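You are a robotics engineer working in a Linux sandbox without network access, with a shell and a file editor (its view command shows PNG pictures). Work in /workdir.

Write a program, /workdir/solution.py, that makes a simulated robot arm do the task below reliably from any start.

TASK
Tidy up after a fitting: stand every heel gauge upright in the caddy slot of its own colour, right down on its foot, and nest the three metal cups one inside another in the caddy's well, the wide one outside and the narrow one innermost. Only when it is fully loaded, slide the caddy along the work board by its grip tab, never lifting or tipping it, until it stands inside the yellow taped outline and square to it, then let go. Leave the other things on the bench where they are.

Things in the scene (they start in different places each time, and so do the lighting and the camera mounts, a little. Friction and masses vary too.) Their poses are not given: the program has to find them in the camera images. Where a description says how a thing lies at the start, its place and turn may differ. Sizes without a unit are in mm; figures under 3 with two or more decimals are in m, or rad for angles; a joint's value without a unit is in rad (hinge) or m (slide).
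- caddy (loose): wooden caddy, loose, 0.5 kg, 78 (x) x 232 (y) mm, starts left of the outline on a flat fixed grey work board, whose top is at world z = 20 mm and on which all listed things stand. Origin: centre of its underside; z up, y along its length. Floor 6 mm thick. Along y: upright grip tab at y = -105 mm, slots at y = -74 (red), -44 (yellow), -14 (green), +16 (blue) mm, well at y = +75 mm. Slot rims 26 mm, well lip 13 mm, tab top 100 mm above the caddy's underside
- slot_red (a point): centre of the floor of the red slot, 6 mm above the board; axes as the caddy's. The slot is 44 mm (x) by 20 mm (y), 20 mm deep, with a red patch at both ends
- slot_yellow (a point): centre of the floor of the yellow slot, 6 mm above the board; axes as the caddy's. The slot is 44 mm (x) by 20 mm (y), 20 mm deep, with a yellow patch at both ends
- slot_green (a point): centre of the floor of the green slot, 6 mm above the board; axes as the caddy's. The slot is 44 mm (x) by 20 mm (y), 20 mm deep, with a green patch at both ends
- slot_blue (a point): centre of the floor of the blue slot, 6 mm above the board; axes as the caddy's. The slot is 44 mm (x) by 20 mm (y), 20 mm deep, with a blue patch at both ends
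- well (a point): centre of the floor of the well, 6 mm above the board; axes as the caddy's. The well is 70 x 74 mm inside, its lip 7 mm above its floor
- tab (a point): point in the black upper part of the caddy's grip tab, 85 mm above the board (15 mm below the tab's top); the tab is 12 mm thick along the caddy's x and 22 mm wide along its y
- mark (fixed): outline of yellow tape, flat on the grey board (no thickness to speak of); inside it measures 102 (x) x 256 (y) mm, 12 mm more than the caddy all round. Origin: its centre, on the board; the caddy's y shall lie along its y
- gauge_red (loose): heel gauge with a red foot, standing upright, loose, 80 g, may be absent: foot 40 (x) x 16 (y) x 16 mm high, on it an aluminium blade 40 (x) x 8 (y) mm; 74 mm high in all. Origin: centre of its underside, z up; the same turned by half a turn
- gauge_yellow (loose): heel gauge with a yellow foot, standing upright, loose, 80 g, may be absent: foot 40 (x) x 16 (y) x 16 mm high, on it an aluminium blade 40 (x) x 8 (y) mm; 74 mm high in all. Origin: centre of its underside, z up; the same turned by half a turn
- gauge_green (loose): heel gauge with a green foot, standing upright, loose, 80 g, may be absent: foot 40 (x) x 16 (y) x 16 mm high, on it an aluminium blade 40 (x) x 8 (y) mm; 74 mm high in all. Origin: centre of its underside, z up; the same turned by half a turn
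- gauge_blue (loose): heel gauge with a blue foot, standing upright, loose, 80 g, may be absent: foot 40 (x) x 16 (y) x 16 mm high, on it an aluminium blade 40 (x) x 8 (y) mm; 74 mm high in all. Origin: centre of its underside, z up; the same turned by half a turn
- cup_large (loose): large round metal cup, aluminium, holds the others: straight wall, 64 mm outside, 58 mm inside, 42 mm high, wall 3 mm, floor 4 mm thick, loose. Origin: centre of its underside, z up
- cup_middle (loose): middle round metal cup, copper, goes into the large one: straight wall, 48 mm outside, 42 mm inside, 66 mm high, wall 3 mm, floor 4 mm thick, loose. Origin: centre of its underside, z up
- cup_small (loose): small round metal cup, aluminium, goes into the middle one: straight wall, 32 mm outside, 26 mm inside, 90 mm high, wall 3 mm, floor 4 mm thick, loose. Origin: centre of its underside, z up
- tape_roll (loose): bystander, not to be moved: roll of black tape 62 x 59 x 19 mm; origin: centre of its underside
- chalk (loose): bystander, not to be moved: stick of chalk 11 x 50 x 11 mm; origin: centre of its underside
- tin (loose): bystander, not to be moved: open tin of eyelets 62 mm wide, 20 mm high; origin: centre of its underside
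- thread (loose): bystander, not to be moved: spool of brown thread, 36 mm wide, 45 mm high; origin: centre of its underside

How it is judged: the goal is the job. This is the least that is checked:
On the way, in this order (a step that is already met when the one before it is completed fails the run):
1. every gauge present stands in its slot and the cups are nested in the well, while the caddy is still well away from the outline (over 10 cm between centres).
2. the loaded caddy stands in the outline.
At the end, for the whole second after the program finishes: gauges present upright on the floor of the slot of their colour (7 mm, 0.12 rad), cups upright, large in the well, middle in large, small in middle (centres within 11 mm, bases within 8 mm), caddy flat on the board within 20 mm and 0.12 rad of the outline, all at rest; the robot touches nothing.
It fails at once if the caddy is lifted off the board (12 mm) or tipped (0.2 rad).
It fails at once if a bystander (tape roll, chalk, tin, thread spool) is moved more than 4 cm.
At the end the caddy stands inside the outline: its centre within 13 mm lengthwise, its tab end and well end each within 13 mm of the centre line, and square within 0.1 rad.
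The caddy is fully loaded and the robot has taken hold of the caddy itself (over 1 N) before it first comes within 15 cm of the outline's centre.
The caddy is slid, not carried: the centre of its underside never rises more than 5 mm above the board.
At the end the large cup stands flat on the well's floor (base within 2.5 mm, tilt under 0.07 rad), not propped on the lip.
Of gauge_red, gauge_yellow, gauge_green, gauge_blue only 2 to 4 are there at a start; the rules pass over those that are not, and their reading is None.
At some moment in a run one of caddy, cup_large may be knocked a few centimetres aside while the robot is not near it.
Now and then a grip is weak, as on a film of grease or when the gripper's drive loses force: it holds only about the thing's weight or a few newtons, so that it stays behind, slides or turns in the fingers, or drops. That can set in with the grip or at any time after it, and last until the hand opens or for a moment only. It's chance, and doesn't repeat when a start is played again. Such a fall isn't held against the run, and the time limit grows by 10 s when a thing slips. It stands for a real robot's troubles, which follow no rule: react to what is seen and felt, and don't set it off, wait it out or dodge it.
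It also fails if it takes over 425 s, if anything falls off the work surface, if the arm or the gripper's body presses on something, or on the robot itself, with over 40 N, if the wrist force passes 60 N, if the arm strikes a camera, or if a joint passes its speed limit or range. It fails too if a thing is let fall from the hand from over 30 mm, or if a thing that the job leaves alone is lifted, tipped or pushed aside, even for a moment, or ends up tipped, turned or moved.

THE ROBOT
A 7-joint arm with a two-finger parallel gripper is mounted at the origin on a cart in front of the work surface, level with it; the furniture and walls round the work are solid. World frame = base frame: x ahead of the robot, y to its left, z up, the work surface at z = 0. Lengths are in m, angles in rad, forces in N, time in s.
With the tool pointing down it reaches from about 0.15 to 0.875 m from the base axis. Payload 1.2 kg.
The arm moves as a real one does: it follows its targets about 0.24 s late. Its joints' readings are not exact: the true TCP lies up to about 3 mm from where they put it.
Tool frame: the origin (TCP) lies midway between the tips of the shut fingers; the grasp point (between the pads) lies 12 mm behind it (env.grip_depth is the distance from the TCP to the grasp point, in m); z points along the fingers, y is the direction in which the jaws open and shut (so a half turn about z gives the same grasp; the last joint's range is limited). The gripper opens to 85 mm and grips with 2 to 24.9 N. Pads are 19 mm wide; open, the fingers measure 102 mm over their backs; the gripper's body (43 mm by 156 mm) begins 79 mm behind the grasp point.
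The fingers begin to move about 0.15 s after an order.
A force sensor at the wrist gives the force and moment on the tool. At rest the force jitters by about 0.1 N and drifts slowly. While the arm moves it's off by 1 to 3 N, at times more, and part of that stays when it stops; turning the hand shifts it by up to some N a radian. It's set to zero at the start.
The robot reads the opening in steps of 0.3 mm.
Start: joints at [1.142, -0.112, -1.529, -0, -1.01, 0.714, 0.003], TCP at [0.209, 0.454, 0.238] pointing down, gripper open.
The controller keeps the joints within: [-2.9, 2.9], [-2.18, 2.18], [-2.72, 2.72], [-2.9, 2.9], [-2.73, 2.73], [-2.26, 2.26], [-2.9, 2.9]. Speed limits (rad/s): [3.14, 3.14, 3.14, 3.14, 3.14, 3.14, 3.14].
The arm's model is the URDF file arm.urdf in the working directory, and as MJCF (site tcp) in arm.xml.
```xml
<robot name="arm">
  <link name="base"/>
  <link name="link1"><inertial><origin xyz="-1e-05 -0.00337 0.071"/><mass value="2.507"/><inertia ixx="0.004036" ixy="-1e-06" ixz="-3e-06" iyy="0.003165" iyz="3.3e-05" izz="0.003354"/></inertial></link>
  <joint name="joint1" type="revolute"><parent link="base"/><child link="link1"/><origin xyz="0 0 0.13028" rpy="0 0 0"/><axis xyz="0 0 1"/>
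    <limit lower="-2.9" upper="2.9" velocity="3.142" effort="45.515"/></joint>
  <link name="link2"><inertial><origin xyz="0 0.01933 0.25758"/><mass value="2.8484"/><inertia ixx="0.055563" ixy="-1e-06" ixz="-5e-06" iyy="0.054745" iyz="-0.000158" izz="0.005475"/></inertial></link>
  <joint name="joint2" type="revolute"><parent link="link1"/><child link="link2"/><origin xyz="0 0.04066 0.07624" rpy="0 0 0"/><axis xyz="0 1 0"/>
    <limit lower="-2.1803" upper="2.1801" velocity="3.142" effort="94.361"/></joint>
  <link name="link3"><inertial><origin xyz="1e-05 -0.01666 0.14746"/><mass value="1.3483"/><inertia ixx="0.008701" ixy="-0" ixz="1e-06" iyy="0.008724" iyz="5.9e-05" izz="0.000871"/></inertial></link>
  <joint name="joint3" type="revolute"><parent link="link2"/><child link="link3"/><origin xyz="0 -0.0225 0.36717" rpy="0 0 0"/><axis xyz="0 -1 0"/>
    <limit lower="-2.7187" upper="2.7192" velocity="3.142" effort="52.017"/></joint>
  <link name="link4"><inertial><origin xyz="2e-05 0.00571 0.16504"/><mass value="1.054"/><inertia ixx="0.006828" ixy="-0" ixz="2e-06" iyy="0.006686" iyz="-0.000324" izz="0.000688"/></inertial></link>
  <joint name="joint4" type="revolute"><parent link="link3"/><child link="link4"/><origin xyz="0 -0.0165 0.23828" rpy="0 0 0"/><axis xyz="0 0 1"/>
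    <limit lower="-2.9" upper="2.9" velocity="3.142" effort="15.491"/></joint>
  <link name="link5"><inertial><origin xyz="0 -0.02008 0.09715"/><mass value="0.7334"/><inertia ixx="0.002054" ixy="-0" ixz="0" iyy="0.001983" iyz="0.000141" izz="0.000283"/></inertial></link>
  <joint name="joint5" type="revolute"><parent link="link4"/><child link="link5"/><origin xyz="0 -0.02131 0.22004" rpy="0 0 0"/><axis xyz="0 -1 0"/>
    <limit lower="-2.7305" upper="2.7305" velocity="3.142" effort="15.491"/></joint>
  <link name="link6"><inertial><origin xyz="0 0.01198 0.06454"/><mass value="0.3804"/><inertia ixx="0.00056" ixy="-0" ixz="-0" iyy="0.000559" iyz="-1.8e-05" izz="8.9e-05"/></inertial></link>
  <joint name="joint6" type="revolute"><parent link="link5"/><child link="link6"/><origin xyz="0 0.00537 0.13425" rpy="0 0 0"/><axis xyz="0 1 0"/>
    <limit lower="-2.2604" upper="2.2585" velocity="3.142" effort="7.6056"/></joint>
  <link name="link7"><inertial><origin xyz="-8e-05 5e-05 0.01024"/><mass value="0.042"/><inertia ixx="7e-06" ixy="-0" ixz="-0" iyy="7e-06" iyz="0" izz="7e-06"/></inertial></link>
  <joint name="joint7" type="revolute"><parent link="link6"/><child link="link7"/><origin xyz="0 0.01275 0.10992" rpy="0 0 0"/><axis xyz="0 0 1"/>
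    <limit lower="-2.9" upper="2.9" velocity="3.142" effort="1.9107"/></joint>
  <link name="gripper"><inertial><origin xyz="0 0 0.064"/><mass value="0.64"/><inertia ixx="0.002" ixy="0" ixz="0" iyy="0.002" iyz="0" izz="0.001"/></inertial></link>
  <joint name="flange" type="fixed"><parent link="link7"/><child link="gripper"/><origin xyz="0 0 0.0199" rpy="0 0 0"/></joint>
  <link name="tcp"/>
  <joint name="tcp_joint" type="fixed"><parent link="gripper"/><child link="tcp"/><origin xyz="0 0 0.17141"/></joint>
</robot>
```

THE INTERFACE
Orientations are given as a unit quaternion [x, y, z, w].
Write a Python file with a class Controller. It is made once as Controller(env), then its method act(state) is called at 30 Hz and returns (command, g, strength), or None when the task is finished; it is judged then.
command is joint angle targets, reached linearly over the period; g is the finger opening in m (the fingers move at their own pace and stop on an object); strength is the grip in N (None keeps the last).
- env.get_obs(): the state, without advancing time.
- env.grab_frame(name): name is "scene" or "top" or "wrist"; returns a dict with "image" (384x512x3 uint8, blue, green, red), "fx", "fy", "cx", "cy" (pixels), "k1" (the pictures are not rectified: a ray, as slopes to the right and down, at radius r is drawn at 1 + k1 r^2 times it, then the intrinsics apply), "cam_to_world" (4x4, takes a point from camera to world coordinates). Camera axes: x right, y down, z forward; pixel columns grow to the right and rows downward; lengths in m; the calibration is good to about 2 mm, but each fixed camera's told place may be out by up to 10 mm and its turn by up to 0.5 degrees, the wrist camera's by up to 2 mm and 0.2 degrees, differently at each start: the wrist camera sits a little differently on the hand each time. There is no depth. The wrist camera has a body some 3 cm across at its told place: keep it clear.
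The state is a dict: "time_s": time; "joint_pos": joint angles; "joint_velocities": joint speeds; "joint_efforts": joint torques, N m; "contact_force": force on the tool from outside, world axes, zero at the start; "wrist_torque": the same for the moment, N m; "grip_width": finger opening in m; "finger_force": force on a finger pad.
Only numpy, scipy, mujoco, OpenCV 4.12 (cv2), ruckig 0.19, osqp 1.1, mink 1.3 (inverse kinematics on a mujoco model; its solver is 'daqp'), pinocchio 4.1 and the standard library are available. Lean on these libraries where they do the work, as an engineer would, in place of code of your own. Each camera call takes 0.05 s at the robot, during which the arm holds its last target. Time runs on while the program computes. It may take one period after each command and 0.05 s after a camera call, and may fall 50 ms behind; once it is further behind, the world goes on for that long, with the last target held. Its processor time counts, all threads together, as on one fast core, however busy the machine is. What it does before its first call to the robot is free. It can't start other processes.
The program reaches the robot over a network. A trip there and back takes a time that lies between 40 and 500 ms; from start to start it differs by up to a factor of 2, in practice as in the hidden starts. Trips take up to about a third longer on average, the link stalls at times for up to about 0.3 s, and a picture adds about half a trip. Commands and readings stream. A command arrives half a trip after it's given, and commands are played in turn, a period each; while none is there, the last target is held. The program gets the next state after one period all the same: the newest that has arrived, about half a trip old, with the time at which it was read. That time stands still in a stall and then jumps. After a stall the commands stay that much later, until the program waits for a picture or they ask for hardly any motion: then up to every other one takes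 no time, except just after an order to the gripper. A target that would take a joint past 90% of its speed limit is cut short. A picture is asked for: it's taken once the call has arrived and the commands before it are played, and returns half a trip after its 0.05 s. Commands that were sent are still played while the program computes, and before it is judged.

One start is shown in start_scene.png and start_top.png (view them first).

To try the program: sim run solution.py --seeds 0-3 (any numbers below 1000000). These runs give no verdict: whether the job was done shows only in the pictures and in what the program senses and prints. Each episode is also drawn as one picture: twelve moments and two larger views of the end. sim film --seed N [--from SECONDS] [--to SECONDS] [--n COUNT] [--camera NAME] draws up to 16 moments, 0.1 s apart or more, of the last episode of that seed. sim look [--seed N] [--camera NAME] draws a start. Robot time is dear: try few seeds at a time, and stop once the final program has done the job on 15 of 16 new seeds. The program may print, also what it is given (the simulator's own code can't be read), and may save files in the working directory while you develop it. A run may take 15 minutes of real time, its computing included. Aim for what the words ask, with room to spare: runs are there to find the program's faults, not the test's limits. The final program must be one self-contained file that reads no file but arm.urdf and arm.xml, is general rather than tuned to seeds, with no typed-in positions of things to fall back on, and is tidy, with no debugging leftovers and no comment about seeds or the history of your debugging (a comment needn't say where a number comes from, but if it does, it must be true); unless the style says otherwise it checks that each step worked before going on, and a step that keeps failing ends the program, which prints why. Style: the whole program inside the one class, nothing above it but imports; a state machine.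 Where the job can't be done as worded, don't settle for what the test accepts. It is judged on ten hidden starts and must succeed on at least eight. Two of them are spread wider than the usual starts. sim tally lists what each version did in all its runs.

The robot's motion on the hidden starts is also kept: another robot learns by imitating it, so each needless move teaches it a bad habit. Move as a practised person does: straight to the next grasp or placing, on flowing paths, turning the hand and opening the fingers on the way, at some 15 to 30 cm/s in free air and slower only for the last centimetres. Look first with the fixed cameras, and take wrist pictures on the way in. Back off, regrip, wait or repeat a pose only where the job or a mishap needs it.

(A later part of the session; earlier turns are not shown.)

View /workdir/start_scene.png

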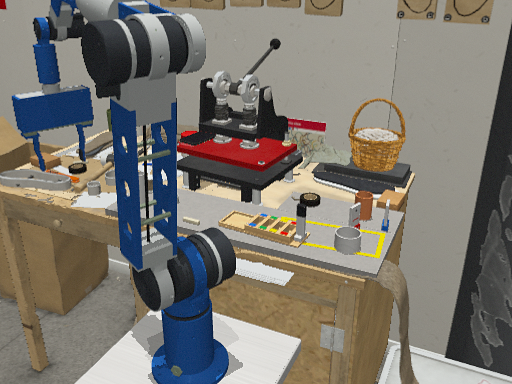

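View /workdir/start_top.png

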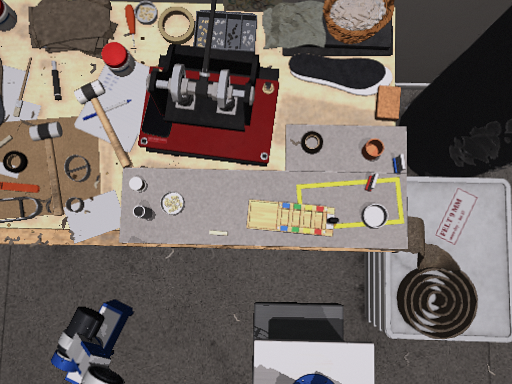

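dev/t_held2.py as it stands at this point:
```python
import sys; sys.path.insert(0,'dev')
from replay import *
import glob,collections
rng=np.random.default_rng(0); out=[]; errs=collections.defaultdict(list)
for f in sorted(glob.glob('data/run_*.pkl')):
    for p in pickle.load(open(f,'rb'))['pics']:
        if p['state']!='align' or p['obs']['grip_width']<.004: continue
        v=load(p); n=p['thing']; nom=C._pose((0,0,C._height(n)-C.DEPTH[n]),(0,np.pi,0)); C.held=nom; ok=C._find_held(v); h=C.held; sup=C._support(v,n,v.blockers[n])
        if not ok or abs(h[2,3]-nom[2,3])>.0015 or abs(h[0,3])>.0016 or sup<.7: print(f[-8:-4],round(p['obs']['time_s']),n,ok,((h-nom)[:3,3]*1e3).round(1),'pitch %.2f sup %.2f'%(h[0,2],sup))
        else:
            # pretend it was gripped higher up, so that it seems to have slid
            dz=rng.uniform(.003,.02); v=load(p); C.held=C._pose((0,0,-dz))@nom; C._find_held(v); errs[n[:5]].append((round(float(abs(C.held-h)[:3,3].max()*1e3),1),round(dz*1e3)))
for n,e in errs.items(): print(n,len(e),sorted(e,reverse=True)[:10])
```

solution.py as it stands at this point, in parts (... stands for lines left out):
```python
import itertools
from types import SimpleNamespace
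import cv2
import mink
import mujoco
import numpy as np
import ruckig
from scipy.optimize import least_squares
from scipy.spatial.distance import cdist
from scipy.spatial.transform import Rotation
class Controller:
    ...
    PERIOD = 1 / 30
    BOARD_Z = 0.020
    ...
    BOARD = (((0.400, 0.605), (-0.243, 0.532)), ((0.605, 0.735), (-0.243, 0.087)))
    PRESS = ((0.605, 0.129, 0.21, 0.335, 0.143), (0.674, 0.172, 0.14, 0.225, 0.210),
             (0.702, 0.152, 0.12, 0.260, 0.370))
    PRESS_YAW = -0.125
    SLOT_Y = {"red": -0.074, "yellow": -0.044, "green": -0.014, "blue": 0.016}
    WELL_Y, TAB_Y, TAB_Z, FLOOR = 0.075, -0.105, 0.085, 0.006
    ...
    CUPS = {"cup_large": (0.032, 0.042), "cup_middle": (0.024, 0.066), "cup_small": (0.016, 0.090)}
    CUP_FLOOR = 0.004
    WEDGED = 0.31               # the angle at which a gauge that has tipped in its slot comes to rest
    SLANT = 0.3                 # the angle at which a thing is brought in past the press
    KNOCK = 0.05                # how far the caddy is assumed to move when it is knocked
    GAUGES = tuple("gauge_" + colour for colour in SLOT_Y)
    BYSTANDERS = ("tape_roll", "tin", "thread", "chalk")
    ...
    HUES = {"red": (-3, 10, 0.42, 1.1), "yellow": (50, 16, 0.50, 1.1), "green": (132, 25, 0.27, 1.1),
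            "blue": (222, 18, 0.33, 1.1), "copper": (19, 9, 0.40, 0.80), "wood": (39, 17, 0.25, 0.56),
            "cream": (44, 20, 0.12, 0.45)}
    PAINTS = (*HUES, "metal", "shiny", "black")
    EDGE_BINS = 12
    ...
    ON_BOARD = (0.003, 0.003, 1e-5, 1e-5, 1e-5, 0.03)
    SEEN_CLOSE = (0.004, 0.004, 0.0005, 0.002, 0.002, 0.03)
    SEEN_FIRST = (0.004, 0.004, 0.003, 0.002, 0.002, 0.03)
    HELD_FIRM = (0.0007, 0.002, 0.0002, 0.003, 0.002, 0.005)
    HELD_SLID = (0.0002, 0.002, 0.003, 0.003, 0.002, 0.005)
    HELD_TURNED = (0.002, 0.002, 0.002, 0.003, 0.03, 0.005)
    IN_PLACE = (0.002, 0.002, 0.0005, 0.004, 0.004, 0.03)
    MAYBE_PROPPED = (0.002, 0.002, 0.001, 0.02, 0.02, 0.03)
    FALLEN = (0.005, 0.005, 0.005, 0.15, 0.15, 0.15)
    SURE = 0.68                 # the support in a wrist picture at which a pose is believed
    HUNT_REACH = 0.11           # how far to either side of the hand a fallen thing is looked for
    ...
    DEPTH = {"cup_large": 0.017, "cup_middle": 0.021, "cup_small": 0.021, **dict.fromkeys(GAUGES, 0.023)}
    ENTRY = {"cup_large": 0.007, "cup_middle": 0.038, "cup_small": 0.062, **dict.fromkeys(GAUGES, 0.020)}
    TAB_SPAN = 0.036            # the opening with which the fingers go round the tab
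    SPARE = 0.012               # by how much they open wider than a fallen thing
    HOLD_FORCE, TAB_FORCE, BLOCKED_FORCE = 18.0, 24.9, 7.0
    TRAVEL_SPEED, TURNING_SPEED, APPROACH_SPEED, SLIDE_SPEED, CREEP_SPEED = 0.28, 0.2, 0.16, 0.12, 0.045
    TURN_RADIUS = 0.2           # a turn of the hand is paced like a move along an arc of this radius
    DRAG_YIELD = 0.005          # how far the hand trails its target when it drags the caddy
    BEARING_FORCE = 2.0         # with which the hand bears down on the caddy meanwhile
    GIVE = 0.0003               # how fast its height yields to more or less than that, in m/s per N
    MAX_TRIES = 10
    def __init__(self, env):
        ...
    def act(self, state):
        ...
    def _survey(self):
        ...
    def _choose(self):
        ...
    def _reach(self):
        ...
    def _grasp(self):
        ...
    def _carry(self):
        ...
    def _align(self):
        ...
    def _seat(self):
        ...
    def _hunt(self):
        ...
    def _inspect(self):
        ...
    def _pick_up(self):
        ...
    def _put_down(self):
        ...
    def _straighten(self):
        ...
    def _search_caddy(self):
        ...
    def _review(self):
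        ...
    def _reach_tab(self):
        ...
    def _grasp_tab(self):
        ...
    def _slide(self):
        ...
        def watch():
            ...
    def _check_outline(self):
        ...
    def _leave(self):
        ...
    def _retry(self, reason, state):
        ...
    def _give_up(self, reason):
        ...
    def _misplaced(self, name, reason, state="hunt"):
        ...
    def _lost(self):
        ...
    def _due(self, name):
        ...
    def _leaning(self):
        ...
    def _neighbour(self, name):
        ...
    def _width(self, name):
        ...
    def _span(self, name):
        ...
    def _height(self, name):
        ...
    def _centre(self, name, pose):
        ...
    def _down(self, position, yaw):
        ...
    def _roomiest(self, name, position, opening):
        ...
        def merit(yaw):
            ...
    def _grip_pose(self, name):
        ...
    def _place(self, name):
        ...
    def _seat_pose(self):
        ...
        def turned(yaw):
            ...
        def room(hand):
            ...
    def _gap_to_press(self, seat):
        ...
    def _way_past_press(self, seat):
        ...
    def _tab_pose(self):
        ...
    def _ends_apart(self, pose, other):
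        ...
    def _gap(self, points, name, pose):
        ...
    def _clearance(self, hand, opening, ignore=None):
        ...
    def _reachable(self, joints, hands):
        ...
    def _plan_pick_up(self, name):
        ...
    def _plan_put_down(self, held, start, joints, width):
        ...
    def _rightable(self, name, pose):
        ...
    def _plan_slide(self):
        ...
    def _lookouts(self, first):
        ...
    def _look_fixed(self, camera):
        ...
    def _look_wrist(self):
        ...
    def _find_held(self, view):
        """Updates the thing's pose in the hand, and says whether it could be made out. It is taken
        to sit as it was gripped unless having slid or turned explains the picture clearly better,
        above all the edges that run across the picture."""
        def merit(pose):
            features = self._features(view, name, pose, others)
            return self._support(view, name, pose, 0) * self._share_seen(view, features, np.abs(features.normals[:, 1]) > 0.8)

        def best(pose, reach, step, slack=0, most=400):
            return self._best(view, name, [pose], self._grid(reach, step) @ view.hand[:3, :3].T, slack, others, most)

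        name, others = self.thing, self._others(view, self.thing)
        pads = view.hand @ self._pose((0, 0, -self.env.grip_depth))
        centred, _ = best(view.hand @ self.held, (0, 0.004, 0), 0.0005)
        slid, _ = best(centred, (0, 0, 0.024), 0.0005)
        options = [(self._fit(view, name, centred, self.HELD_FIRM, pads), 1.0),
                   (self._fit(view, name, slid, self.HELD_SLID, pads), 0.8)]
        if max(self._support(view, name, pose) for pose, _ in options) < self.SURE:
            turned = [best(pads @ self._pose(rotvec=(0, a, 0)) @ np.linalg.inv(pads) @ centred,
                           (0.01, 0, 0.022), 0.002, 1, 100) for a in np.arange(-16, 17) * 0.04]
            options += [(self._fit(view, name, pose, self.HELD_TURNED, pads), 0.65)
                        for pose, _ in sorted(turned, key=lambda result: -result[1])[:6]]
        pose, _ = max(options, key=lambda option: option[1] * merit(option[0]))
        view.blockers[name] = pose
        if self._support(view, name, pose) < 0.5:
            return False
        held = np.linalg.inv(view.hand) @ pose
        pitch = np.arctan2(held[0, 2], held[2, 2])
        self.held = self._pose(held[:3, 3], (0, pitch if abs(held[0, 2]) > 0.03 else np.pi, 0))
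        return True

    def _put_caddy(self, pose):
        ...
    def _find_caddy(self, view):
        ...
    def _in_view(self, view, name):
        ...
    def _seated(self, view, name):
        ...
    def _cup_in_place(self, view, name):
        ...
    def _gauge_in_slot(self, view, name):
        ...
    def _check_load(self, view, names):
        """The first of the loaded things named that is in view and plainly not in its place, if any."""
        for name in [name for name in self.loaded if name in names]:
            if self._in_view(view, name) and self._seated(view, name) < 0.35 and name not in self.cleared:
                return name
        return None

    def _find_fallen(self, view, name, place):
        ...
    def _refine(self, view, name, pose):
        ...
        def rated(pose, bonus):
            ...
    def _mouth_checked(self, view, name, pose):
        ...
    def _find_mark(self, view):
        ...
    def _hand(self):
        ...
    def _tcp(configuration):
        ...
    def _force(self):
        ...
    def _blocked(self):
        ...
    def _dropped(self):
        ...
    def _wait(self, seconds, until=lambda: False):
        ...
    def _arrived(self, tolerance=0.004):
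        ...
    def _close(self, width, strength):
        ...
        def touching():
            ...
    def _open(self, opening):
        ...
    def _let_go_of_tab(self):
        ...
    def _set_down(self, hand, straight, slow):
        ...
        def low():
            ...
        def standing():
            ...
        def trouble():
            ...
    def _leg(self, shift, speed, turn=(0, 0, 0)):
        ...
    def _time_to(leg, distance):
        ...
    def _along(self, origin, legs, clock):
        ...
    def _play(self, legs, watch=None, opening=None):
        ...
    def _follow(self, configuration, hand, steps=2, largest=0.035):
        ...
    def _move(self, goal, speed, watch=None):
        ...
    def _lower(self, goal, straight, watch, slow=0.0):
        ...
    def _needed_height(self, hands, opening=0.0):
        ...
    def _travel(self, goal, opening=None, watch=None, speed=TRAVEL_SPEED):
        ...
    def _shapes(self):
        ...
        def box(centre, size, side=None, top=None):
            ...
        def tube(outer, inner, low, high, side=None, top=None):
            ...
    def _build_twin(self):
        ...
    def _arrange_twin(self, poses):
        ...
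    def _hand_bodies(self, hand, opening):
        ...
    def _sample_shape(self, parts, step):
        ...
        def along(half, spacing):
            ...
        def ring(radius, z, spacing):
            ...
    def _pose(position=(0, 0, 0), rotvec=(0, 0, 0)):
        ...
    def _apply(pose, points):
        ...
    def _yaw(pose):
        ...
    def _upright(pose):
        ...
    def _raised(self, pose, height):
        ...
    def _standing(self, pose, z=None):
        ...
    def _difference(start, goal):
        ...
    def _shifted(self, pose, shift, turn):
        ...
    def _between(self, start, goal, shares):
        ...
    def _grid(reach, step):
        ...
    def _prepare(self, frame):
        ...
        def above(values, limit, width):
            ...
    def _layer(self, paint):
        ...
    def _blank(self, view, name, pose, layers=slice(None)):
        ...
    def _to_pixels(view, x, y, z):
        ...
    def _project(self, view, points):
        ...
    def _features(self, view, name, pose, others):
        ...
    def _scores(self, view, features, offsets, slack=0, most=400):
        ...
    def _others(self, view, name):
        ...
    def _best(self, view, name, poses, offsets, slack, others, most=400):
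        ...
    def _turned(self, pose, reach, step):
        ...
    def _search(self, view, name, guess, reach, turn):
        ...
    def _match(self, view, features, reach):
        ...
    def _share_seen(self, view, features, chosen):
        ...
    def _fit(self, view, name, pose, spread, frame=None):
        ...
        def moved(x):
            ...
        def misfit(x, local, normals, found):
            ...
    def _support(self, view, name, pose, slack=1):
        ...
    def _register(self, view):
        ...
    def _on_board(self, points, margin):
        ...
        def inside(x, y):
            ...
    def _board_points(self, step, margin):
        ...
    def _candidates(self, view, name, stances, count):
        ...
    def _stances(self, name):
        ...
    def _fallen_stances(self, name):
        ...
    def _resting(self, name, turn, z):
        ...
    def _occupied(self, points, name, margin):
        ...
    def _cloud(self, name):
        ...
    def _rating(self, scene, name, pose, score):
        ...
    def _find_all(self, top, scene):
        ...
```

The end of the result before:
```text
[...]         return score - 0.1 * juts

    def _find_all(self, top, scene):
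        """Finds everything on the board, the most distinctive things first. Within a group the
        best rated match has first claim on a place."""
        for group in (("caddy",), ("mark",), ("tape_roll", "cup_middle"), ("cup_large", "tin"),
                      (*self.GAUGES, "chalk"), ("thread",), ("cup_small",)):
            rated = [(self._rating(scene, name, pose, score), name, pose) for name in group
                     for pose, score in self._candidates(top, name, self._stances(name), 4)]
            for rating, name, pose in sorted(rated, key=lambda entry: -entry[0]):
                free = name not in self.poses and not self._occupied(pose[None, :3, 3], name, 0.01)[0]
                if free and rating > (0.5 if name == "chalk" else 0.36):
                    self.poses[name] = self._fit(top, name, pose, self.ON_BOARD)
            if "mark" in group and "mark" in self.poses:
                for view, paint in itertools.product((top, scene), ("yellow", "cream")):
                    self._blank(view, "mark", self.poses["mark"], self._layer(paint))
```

```bash
cd /workdir && cp solution.py dev/v5.py && sed -i 's/self._seated(view, name) < 0.35 and name not in self.cleared/self._seated(view, name) < 0.5 and name not in self.cleared/; s/self.HELD_SLID, pads), 0.8)\]/self.HELD_SLID, pads), 0.85)]/' solution.py && diff dev/v5.py solution.py; nproc; (for a in 0 1 2 3; do python dev/t_both.py $a > /tmp/b$a.txt & done; wait); tail -n 8 /tmp/b?.txt; cat dev/t_both.py
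```

```bash
cd /workdir && python dev/t_held2.py 2>&1 | tail -60; sim tally | tail -30
```

```text
733c733
<                    (self._fit(view, name, slid, self.HELD_SLID, pads), 0.8)]
---
>                    (self._fit(view, name, slid, self.HELD_SLID, pads), 0.85)]
808c808
<             if self._in_view(view, name) and self._seated(view, name) < 0.35 and name not in self.cleared:
---
>             if self._in_view(view, name) and self._seated(view, name) < 0.5 and name not in self.cleared:
4
==> /tmp/b0.txt <==
354 cad 79/30 mar 96/72 rol 72/21 mid 87/26 lar 70/40 tin 73/38 red 68/11 yel 70/31 gre 67/25 blu 62/ 0 cha 71/ 0 thr 80/32 sma 71/40 1.3s
358 cad 71/23 mar 103/63 rol 71/12 mid 90/33 lar 72/ 0 tin 73/43 red 66/27 yel 65/20 gre  0/ 0 blu 54/19 cha 86/ 0 thr 77/42 sma 75/43 1.2s
362 cad 81/23 mar 98/69 rol 72/22 mid 90/20 lar 72/36 tin 71/ 0 red  0/ 0 yel  0/28 gre 68/ 0 blu 55/ 0 cha 76/27 thr 80/28 sma 67/37 1.2s
366 cad 77/35 mar 104/66 rol 92/ 0 mid 75/22 lar 71/ 0 tin 80/ 0 red  0/ 0 yel 66/23 gre 85/ 0 blu  0/ 0 cha 59/42 thr 73/21 sma 57/32 1.2s
370 cad 76/14 mar 96/64 rol 81/ 0 mid 84/ 0 lar 68/ 0 tin 68/ 0 red 66/14 yel 80/20 gre 70/ 0 blu 66/ 0 cha 76/37 thr 77/ 0 sma 71/33 1.2s
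374 cad 72/21 mar 83/66 rol 83/ 0 mid 93/25 lar 80/31 tin 69/ 0 red  0/ 0 yel 57/21 gre 57/25 blu 80/ 0 cha 63/ 0 thr 73/22 sma 76/29 1.2s
378 cad 82/24 mar 95/63 rol 81/ 0 mid 72/ 0 lar 78/29 tin 55/50 red 73/ 0 yel 70/ 0 gre 70/18 blu 78/ 0 cha 71/ 0 thr 73/39 sma 82/39 1.2s
  8 cad 63/19 mar 89/54 rol 73/ 5 mid 61/21 lar 76/23 tin 67/24 red 57/18 yel 63/20 gre 74/18 blu  0/24 cha  0/48 thr 71/29 sma 78/31 1.2s

==> /tmp/b1.txt <==
351 cad 77/24 mar 83/32 rol 62/-0 mid 86/18 lar 81/23 tin 68/ 0 red 70/ 0 yel 52/21 gre 72/22 blu 76/ 0 cha 52/35 thr 75/19 sma 77/38 1.2s
355 cad 82/24 mar 110/78 rol 88/ 0 mid 81/ 0 lar 76/27 tin 69/ 0 red 68/15 yel 65/21 gre 82/14 blu 60/20 cha 65/34 thr 81/22 sma 73/35 1.2s
359 cad 77/29 mar 93/63 rol 69/11 mid 79/ 0 lar 83/44 tin 74/ 0 red  0/ 0 yel 76/20 gre 70/ 0 blu  0/ 0 cha 84/41 thr 83/39 sma 86/36 1.2s
363 cad 82/25 mar 95/63 rol 90/ 0 mid 89/15 lar 84/30 tin 77/13 red 73/38 yel 60/18 gre 59/21 blu 71/ 0 cha 73/38 thr 75/ 0 sma 83/22 1.2s
367 cad 90/37 mar 89/58 rol 86/ 0 mid 86/ 0 lar 75/39 tin 65/32 red 68/31 yel  0/28 gre 66/ 0 blu 74/ 0 cha 83/43 thr 76/51 sma 78/48 1.2s
371 cad 81/37 mar 81/57 rol 83/14 mid 92/ 0 lar 79/39 tin 67/ 0 red  0/ 0 yel 57/23 gre 64/ 0 blu 74/50 cha 61/22 thr 74/49 sma 61/46 1.3s
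375 cad 85/23 mar 72/52 rol 86/13 mid 90/ 0 lar 80/27 tin 80/ 0 red 86/ 0 yel 53/ 0 gre 77/ 0 blu  0/ 0 cha 77/ 0 thr 71/25 sma 78/51 1.2s
379 cad 83/35 mar 104/61 rol 86/ 4 mid 89/31 lar 86/ 0 tin 61/ 0 red 75/ 0 yel 60/ 0 gre  0/ 0 blu  0/ 0 cha 79/35 thr 75/26 sma 74/32 1.3s

==> /tmp/b2.txt <==
352 cad 74/22 mar 101/65 rol 79/ 0 mid 76/ 0 lar 81/27 tin 58/ 0 red 62/ 0 yel 72/21 gre 49/ 0 blu  0/ 0 cha 68/46 thr 75/24 sma 76/32 1.2s
356 cad 82/22 mar 103/71 rol 94/29 mid 72/ 0 lar 89/43 tin 67/ 0 red  0/ 0 yel 64/ 0 gre 67/ 0 blu 78/ 0 cha 83/23 thr 76/30 sma 76/36 1.2s
360 cad 83/29 mar 99/69 rol 79/ 4 mid 85/ 0 lar 84/ 0 tin 62/ 0 red 76/ 0 yel 66/26 gre 65/ 0 blu 57/24 cha  0/35 thr 76/39 sma 80/43 1.2s
364 cad 80/22 mar 94/66 rol 85/ 6 mid 86/21 lar 72/31 tin 81/ 0 red 81/16 yel 67/21 gre 75/19 blu 48/ 0 cha 70/39 thr 81/27 sma 63/42 1.3s
368 cad 86/23 mar 106/72 rol 84/ 0 mid 89/ 0 lar 82/ 0 tin 66/ 0 red 70/ 0 yel  0/13 gre 66/ 0 blu 78/ 0 cha 52/29 thr 74/24 sma 60/42 1.2s
372 cad 77/29 mar 67/52 rol 80/ 0 mid 92/ 0 lar 71/ 0 tin 60/ 0 red 65/18 yel 68/21 gre 74/ 0 blu 72/ 0 cha  0/50 thr 73/26 sma 73/31 1.3s
376 cad 84/14 mar 97/71 rol 79/ 0 mid 76/32 lar 67/49 tin 56/ 0 red 79/ 0 yel 54/23 gre 71/18 blu 71/ 0 cha 74/29 thr 78/30 sma 66/44 1.2s
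  5 cad 70/24 mar 99/75 rol 79/ 0 mid 84/21 lar 75/27 tin 66/24 red 64/20 yel 71/20 gre 61/22 blu 78/ 0 cha  0/48 thr 71/40 sma 72/31 1.2s

==> /tmp/b3.txt <==
353 cad 78/22 mar 92/56 rol 83/14 mid 84/33 lar 82/34 tin 71/ 0 red 66/25 yel 47/26 gre 70/19 blu 67/ 0 cha 65/ 0 thr 76/33 sma 69/48 1.3s
357 cad 80/37 mar 105/68 rol 82/11 mid 86/45 lar 86/ 0 tin 68/ 0 red 74/ 0 yel 64/23 gre  0/16 blu 55/19 cha 73/24 thr 74/45 sma 80/52 1.3s
361 cad 84/26 mar 101/65 rol 87/ 0 mid 84/ 0 lar 74/26 tin 66/ 0 red 63/ 0 yel 56/18 gre 69/16 blu  0/ 0 cha 52/46 thr 72/20 sma 64/25 1.3s
365 cad 60/19 mar 97/66 rol 76/ 0 mid 73/ 0 lar 66/ 0 tin 67/23 red 73/ 0 yel 63/ 0 gre 71/ 0 blu 80/10 cha  0/46 thr 73/27 sma 63/29 1.3s
369 cad 79/17 mar 96/61 rol 93/ 0 mid 86/ 0 lar 85/ 0 tin 77/ 0 red 74/ 0 yel  0/23 gre 64/15 blu 69/ 0 cha 75/35 thr 75/18 sma 70/21 1.2s
373 cad 77/26 mar 96/61 rol 65/ 0 mid 68/ 0 lar 83/30 tin 68/16 red 79/26 yel 74/ 0 gre 70/13 blu 66/20 cha 70/ 0 thr 73/20 sma 71/27 1.2s
377 cad 79/33 mar 94/56 rol 87/ 0 mid 90/ 0 lar 78/ 0 tin 72/ 0 red 69/21 yel 55/22 gre  0/ 0 blu 55/ 0 cha 65/36 thr 75/31 sma 71/44 1.2s
  6 cad 75/27 mar 104/71 rol 75/ 0 mid 81/ 0 lar 65/29 tin 65/ 0 red 68/12 yel 72/25 gre 57/ 0 blu 74/22 cha 50/ 0 thr 74/24 sma 64/35 1.2s
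import sys; sys.path.insert(0,'dev')
from replay import *
import glob
F=sorted(glob.glob('looks/s_*.pkl'))
for f in F[int(sys.argv[1])::4]:
    o=pickle.load(open(f,'rb')); C.poses={'press':C.poses['press']}; C.board_z=.02
    V=[]; t=time.process_time()
    for c in('top','scene'): env.f=o[c]; V.append(C._look_fixed(c))
    top,scene=V; orr=C._rating; cand={}
    def rt(sc,n,p,q):
        r=orr(sc,n,p,q); cand.setdefault(n,[]).append((r,p)); return r
    C._rating=rt; C._find_all(top,scene); del C._rating; out=[]; t=time.process_time()-t
    for n,x in cand.items():
        a=[r for r,p in x if n in C.poses and np.linalg.norm((p-C.poses[n])[:2,3])<.025]
        b=[r for r,p in x if (n not in C.poses or np.linalg.norm((p-C.poses[n])[:2,3])>=.025) and not C._occupied(p[None,:3,3],n,.01)[0]]
        out.append('%s %2.0f/%2.0f'%(n.split('_')[-1][:3],100*max(a,default=0),100*max(b,default=0)))
    print(f[8:-4].rjust(3),' '.join(out),'%.1fs'%t,flush=True)
    im=cv2.resize(top.image,None,fx=2,fy=2,interpolation=cv2.INTER_CUBIC)
    for n,p in C.poses.items():
        if n=='press': continue
        u=C._project(top,C._apply(p,np.array((0,0,C.models[n].points[:,2].max()))))*2
        cv2.circle(im,tuple(u.astype(int)),2,(255,0,255),-1); cv2.putText(im,n.split('_')[-1][:2],tuple((u+(8,-8)).astype(int)),0,.45,(160,0,160),1,cv2.LINE_AA)
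    im=im[230:510,190:830].copy(); cv2.putText(im,f[8:-4],(5,20),0,.7,(255,0,0),2); cv2.imwrite(f'looks/o_{f[8:-4]}.png',im)
```

```text
0320 65 gauge_green True [25.4 -0.  -9.1] pitch -0.43 sup 0.65
0320 67 gauge_green True [26.2  0.2 -7.6] pitch -0.43 sup 0.67
0320 71 gauge_green True [ 37.9  -0.2 -14.2] pitch -0.59 sup 0.58
0320 84 gauge_blue True [24.8  0.1 -7.8] pitch -0.42 sup 0.68
0320 86 gauge_blue True [24.6 -0.  -8.5] pitch -0.42 sup 0.69
d1cb 86 gauge_green True [ 0.3 -1.1  0. ] pitch 0.00 sup 0.57
896b 44 gauge_green True [ 0.7 -0.5  3. ] pitch 0.00 sup 0.89
896b 56 gauge_blue True [ 1.6 -0.4 -0.1] pitch 0.00 sup 0.63
69ba 22 gauge_yellow True [-28.2   5.2 -35.3] pitch 0.60 sup 0.65
69ba 56 gauge_yellow True [ 34.8   1.1 -14.8] pitch -0.52 sup 0.53
69ba 84 gauge_yellow True [  2.3   1.3 -12.7] pitch -0.13 sup 0.55
8002 32 gauge_green True [0.4 1.5 4.6] pitch 0.00 sup 0.82
a387 41 gauge_green True [0.6 0.5 0.8] pitch 0.00 sup 0.66
cup_l 15 [(6.9, 7), (4.7, 6), (2.6, 13), (2.5, 20), (0.1, 20), (0.1, 19), (0.1, 14), (0.1, 12), (0.1, 9), (0.1, 8)]
cup_m 17 [(1.0, 19), (0.3, 19), (0.2, 15), (0.2, 11), (0.1, 20), (0.1, 19), (0.1, 14), (0.1, 13), (0.1, 10), (0.1, 8)]
cup_s 14 [(0.7, 14), (0.7, 3), (0.6, 16), (0.4, 20), (0.4, 18), (0.4, 15), (0.4, 12), (0.4, 8), (0.3, 18), (0.3, 11)]
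gauge 54 [(7.9, 8), (4.9, 5), (3.8, 4), (2.9, 5), (2.8, 16), (1.6, 18), (1.4, 18), (1.4, 14), (1.4, 13), (1.1, 15)]
versions 1-3: 14 runs
version 4, dev/run.py: 1 runs, on seeds 0; peak wrist force 10 N, highest fall 0 mm, largest shift of a thing to be left alone 0 mm
version 5, dev/run.py: 4 runs, on seeds 1-4; peak wrist force 10 N, highest fall 0 mm, largest shift of a thing to be left alone 0 mm
version 6, dev/run.py: 1 runs, on seeds 5; peak wrist force 6 N, highest fall 85 mm, largest shift of a thing to be left alone 0 mm
version 7, dev/run.py: 1 runs, on seeds 6; peak wrist force 6 N, highest fall 83 mm, largest shift of a thing to be left alone 0 mm
version 8, dev/run.py: 1 runs, on seeds 5; peak wrist force 60 N, highest fall 93 mm, largest shift of a thing to be left alone 10 mm
version 9, dev/run.py: 1 runs, on seeds 6; peak wrist force 12 N, highest fall 74 mm, largest shift of a thing to be left alone 0 mm
version 10, dev/run.py: 2 runs, on seeds 7-8; peak wrist force 7 N, highest fall 75 mm, largest shift of a thing to be left alone 17 mm
version 11, dev/run.py: 2 runs, on seeds 12-13; peak wrist force 18 N, highest fall 0 mm, largest shift of a thing to be left alone 0 mm
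version 12, dev/run.py: 1 runs, on seeds 1; peak wrist force 10 N, highest fall 0 mm, largest shift of a thing to be left alone 0 mm
version 13, dev/run.py: 1 runs, on seeds 10; peak wrist force 34 N, highest fall 5 mm, largest shift of a thing to be left alone 0 mm
version 14, dev/run.py: 1 runs, on seeds 10; peak wrist force 11 N, highest fall 0 mm, largest shift of a thing to be left alone 0 mm
version 15, dev/run.py: 4 runs, on seeds 307,318,339,357; peak wrist force 16 N, highest fall 0 mm, largest shift of a thing to be left alone 0 mm
The program as it stands hasn't run.
```

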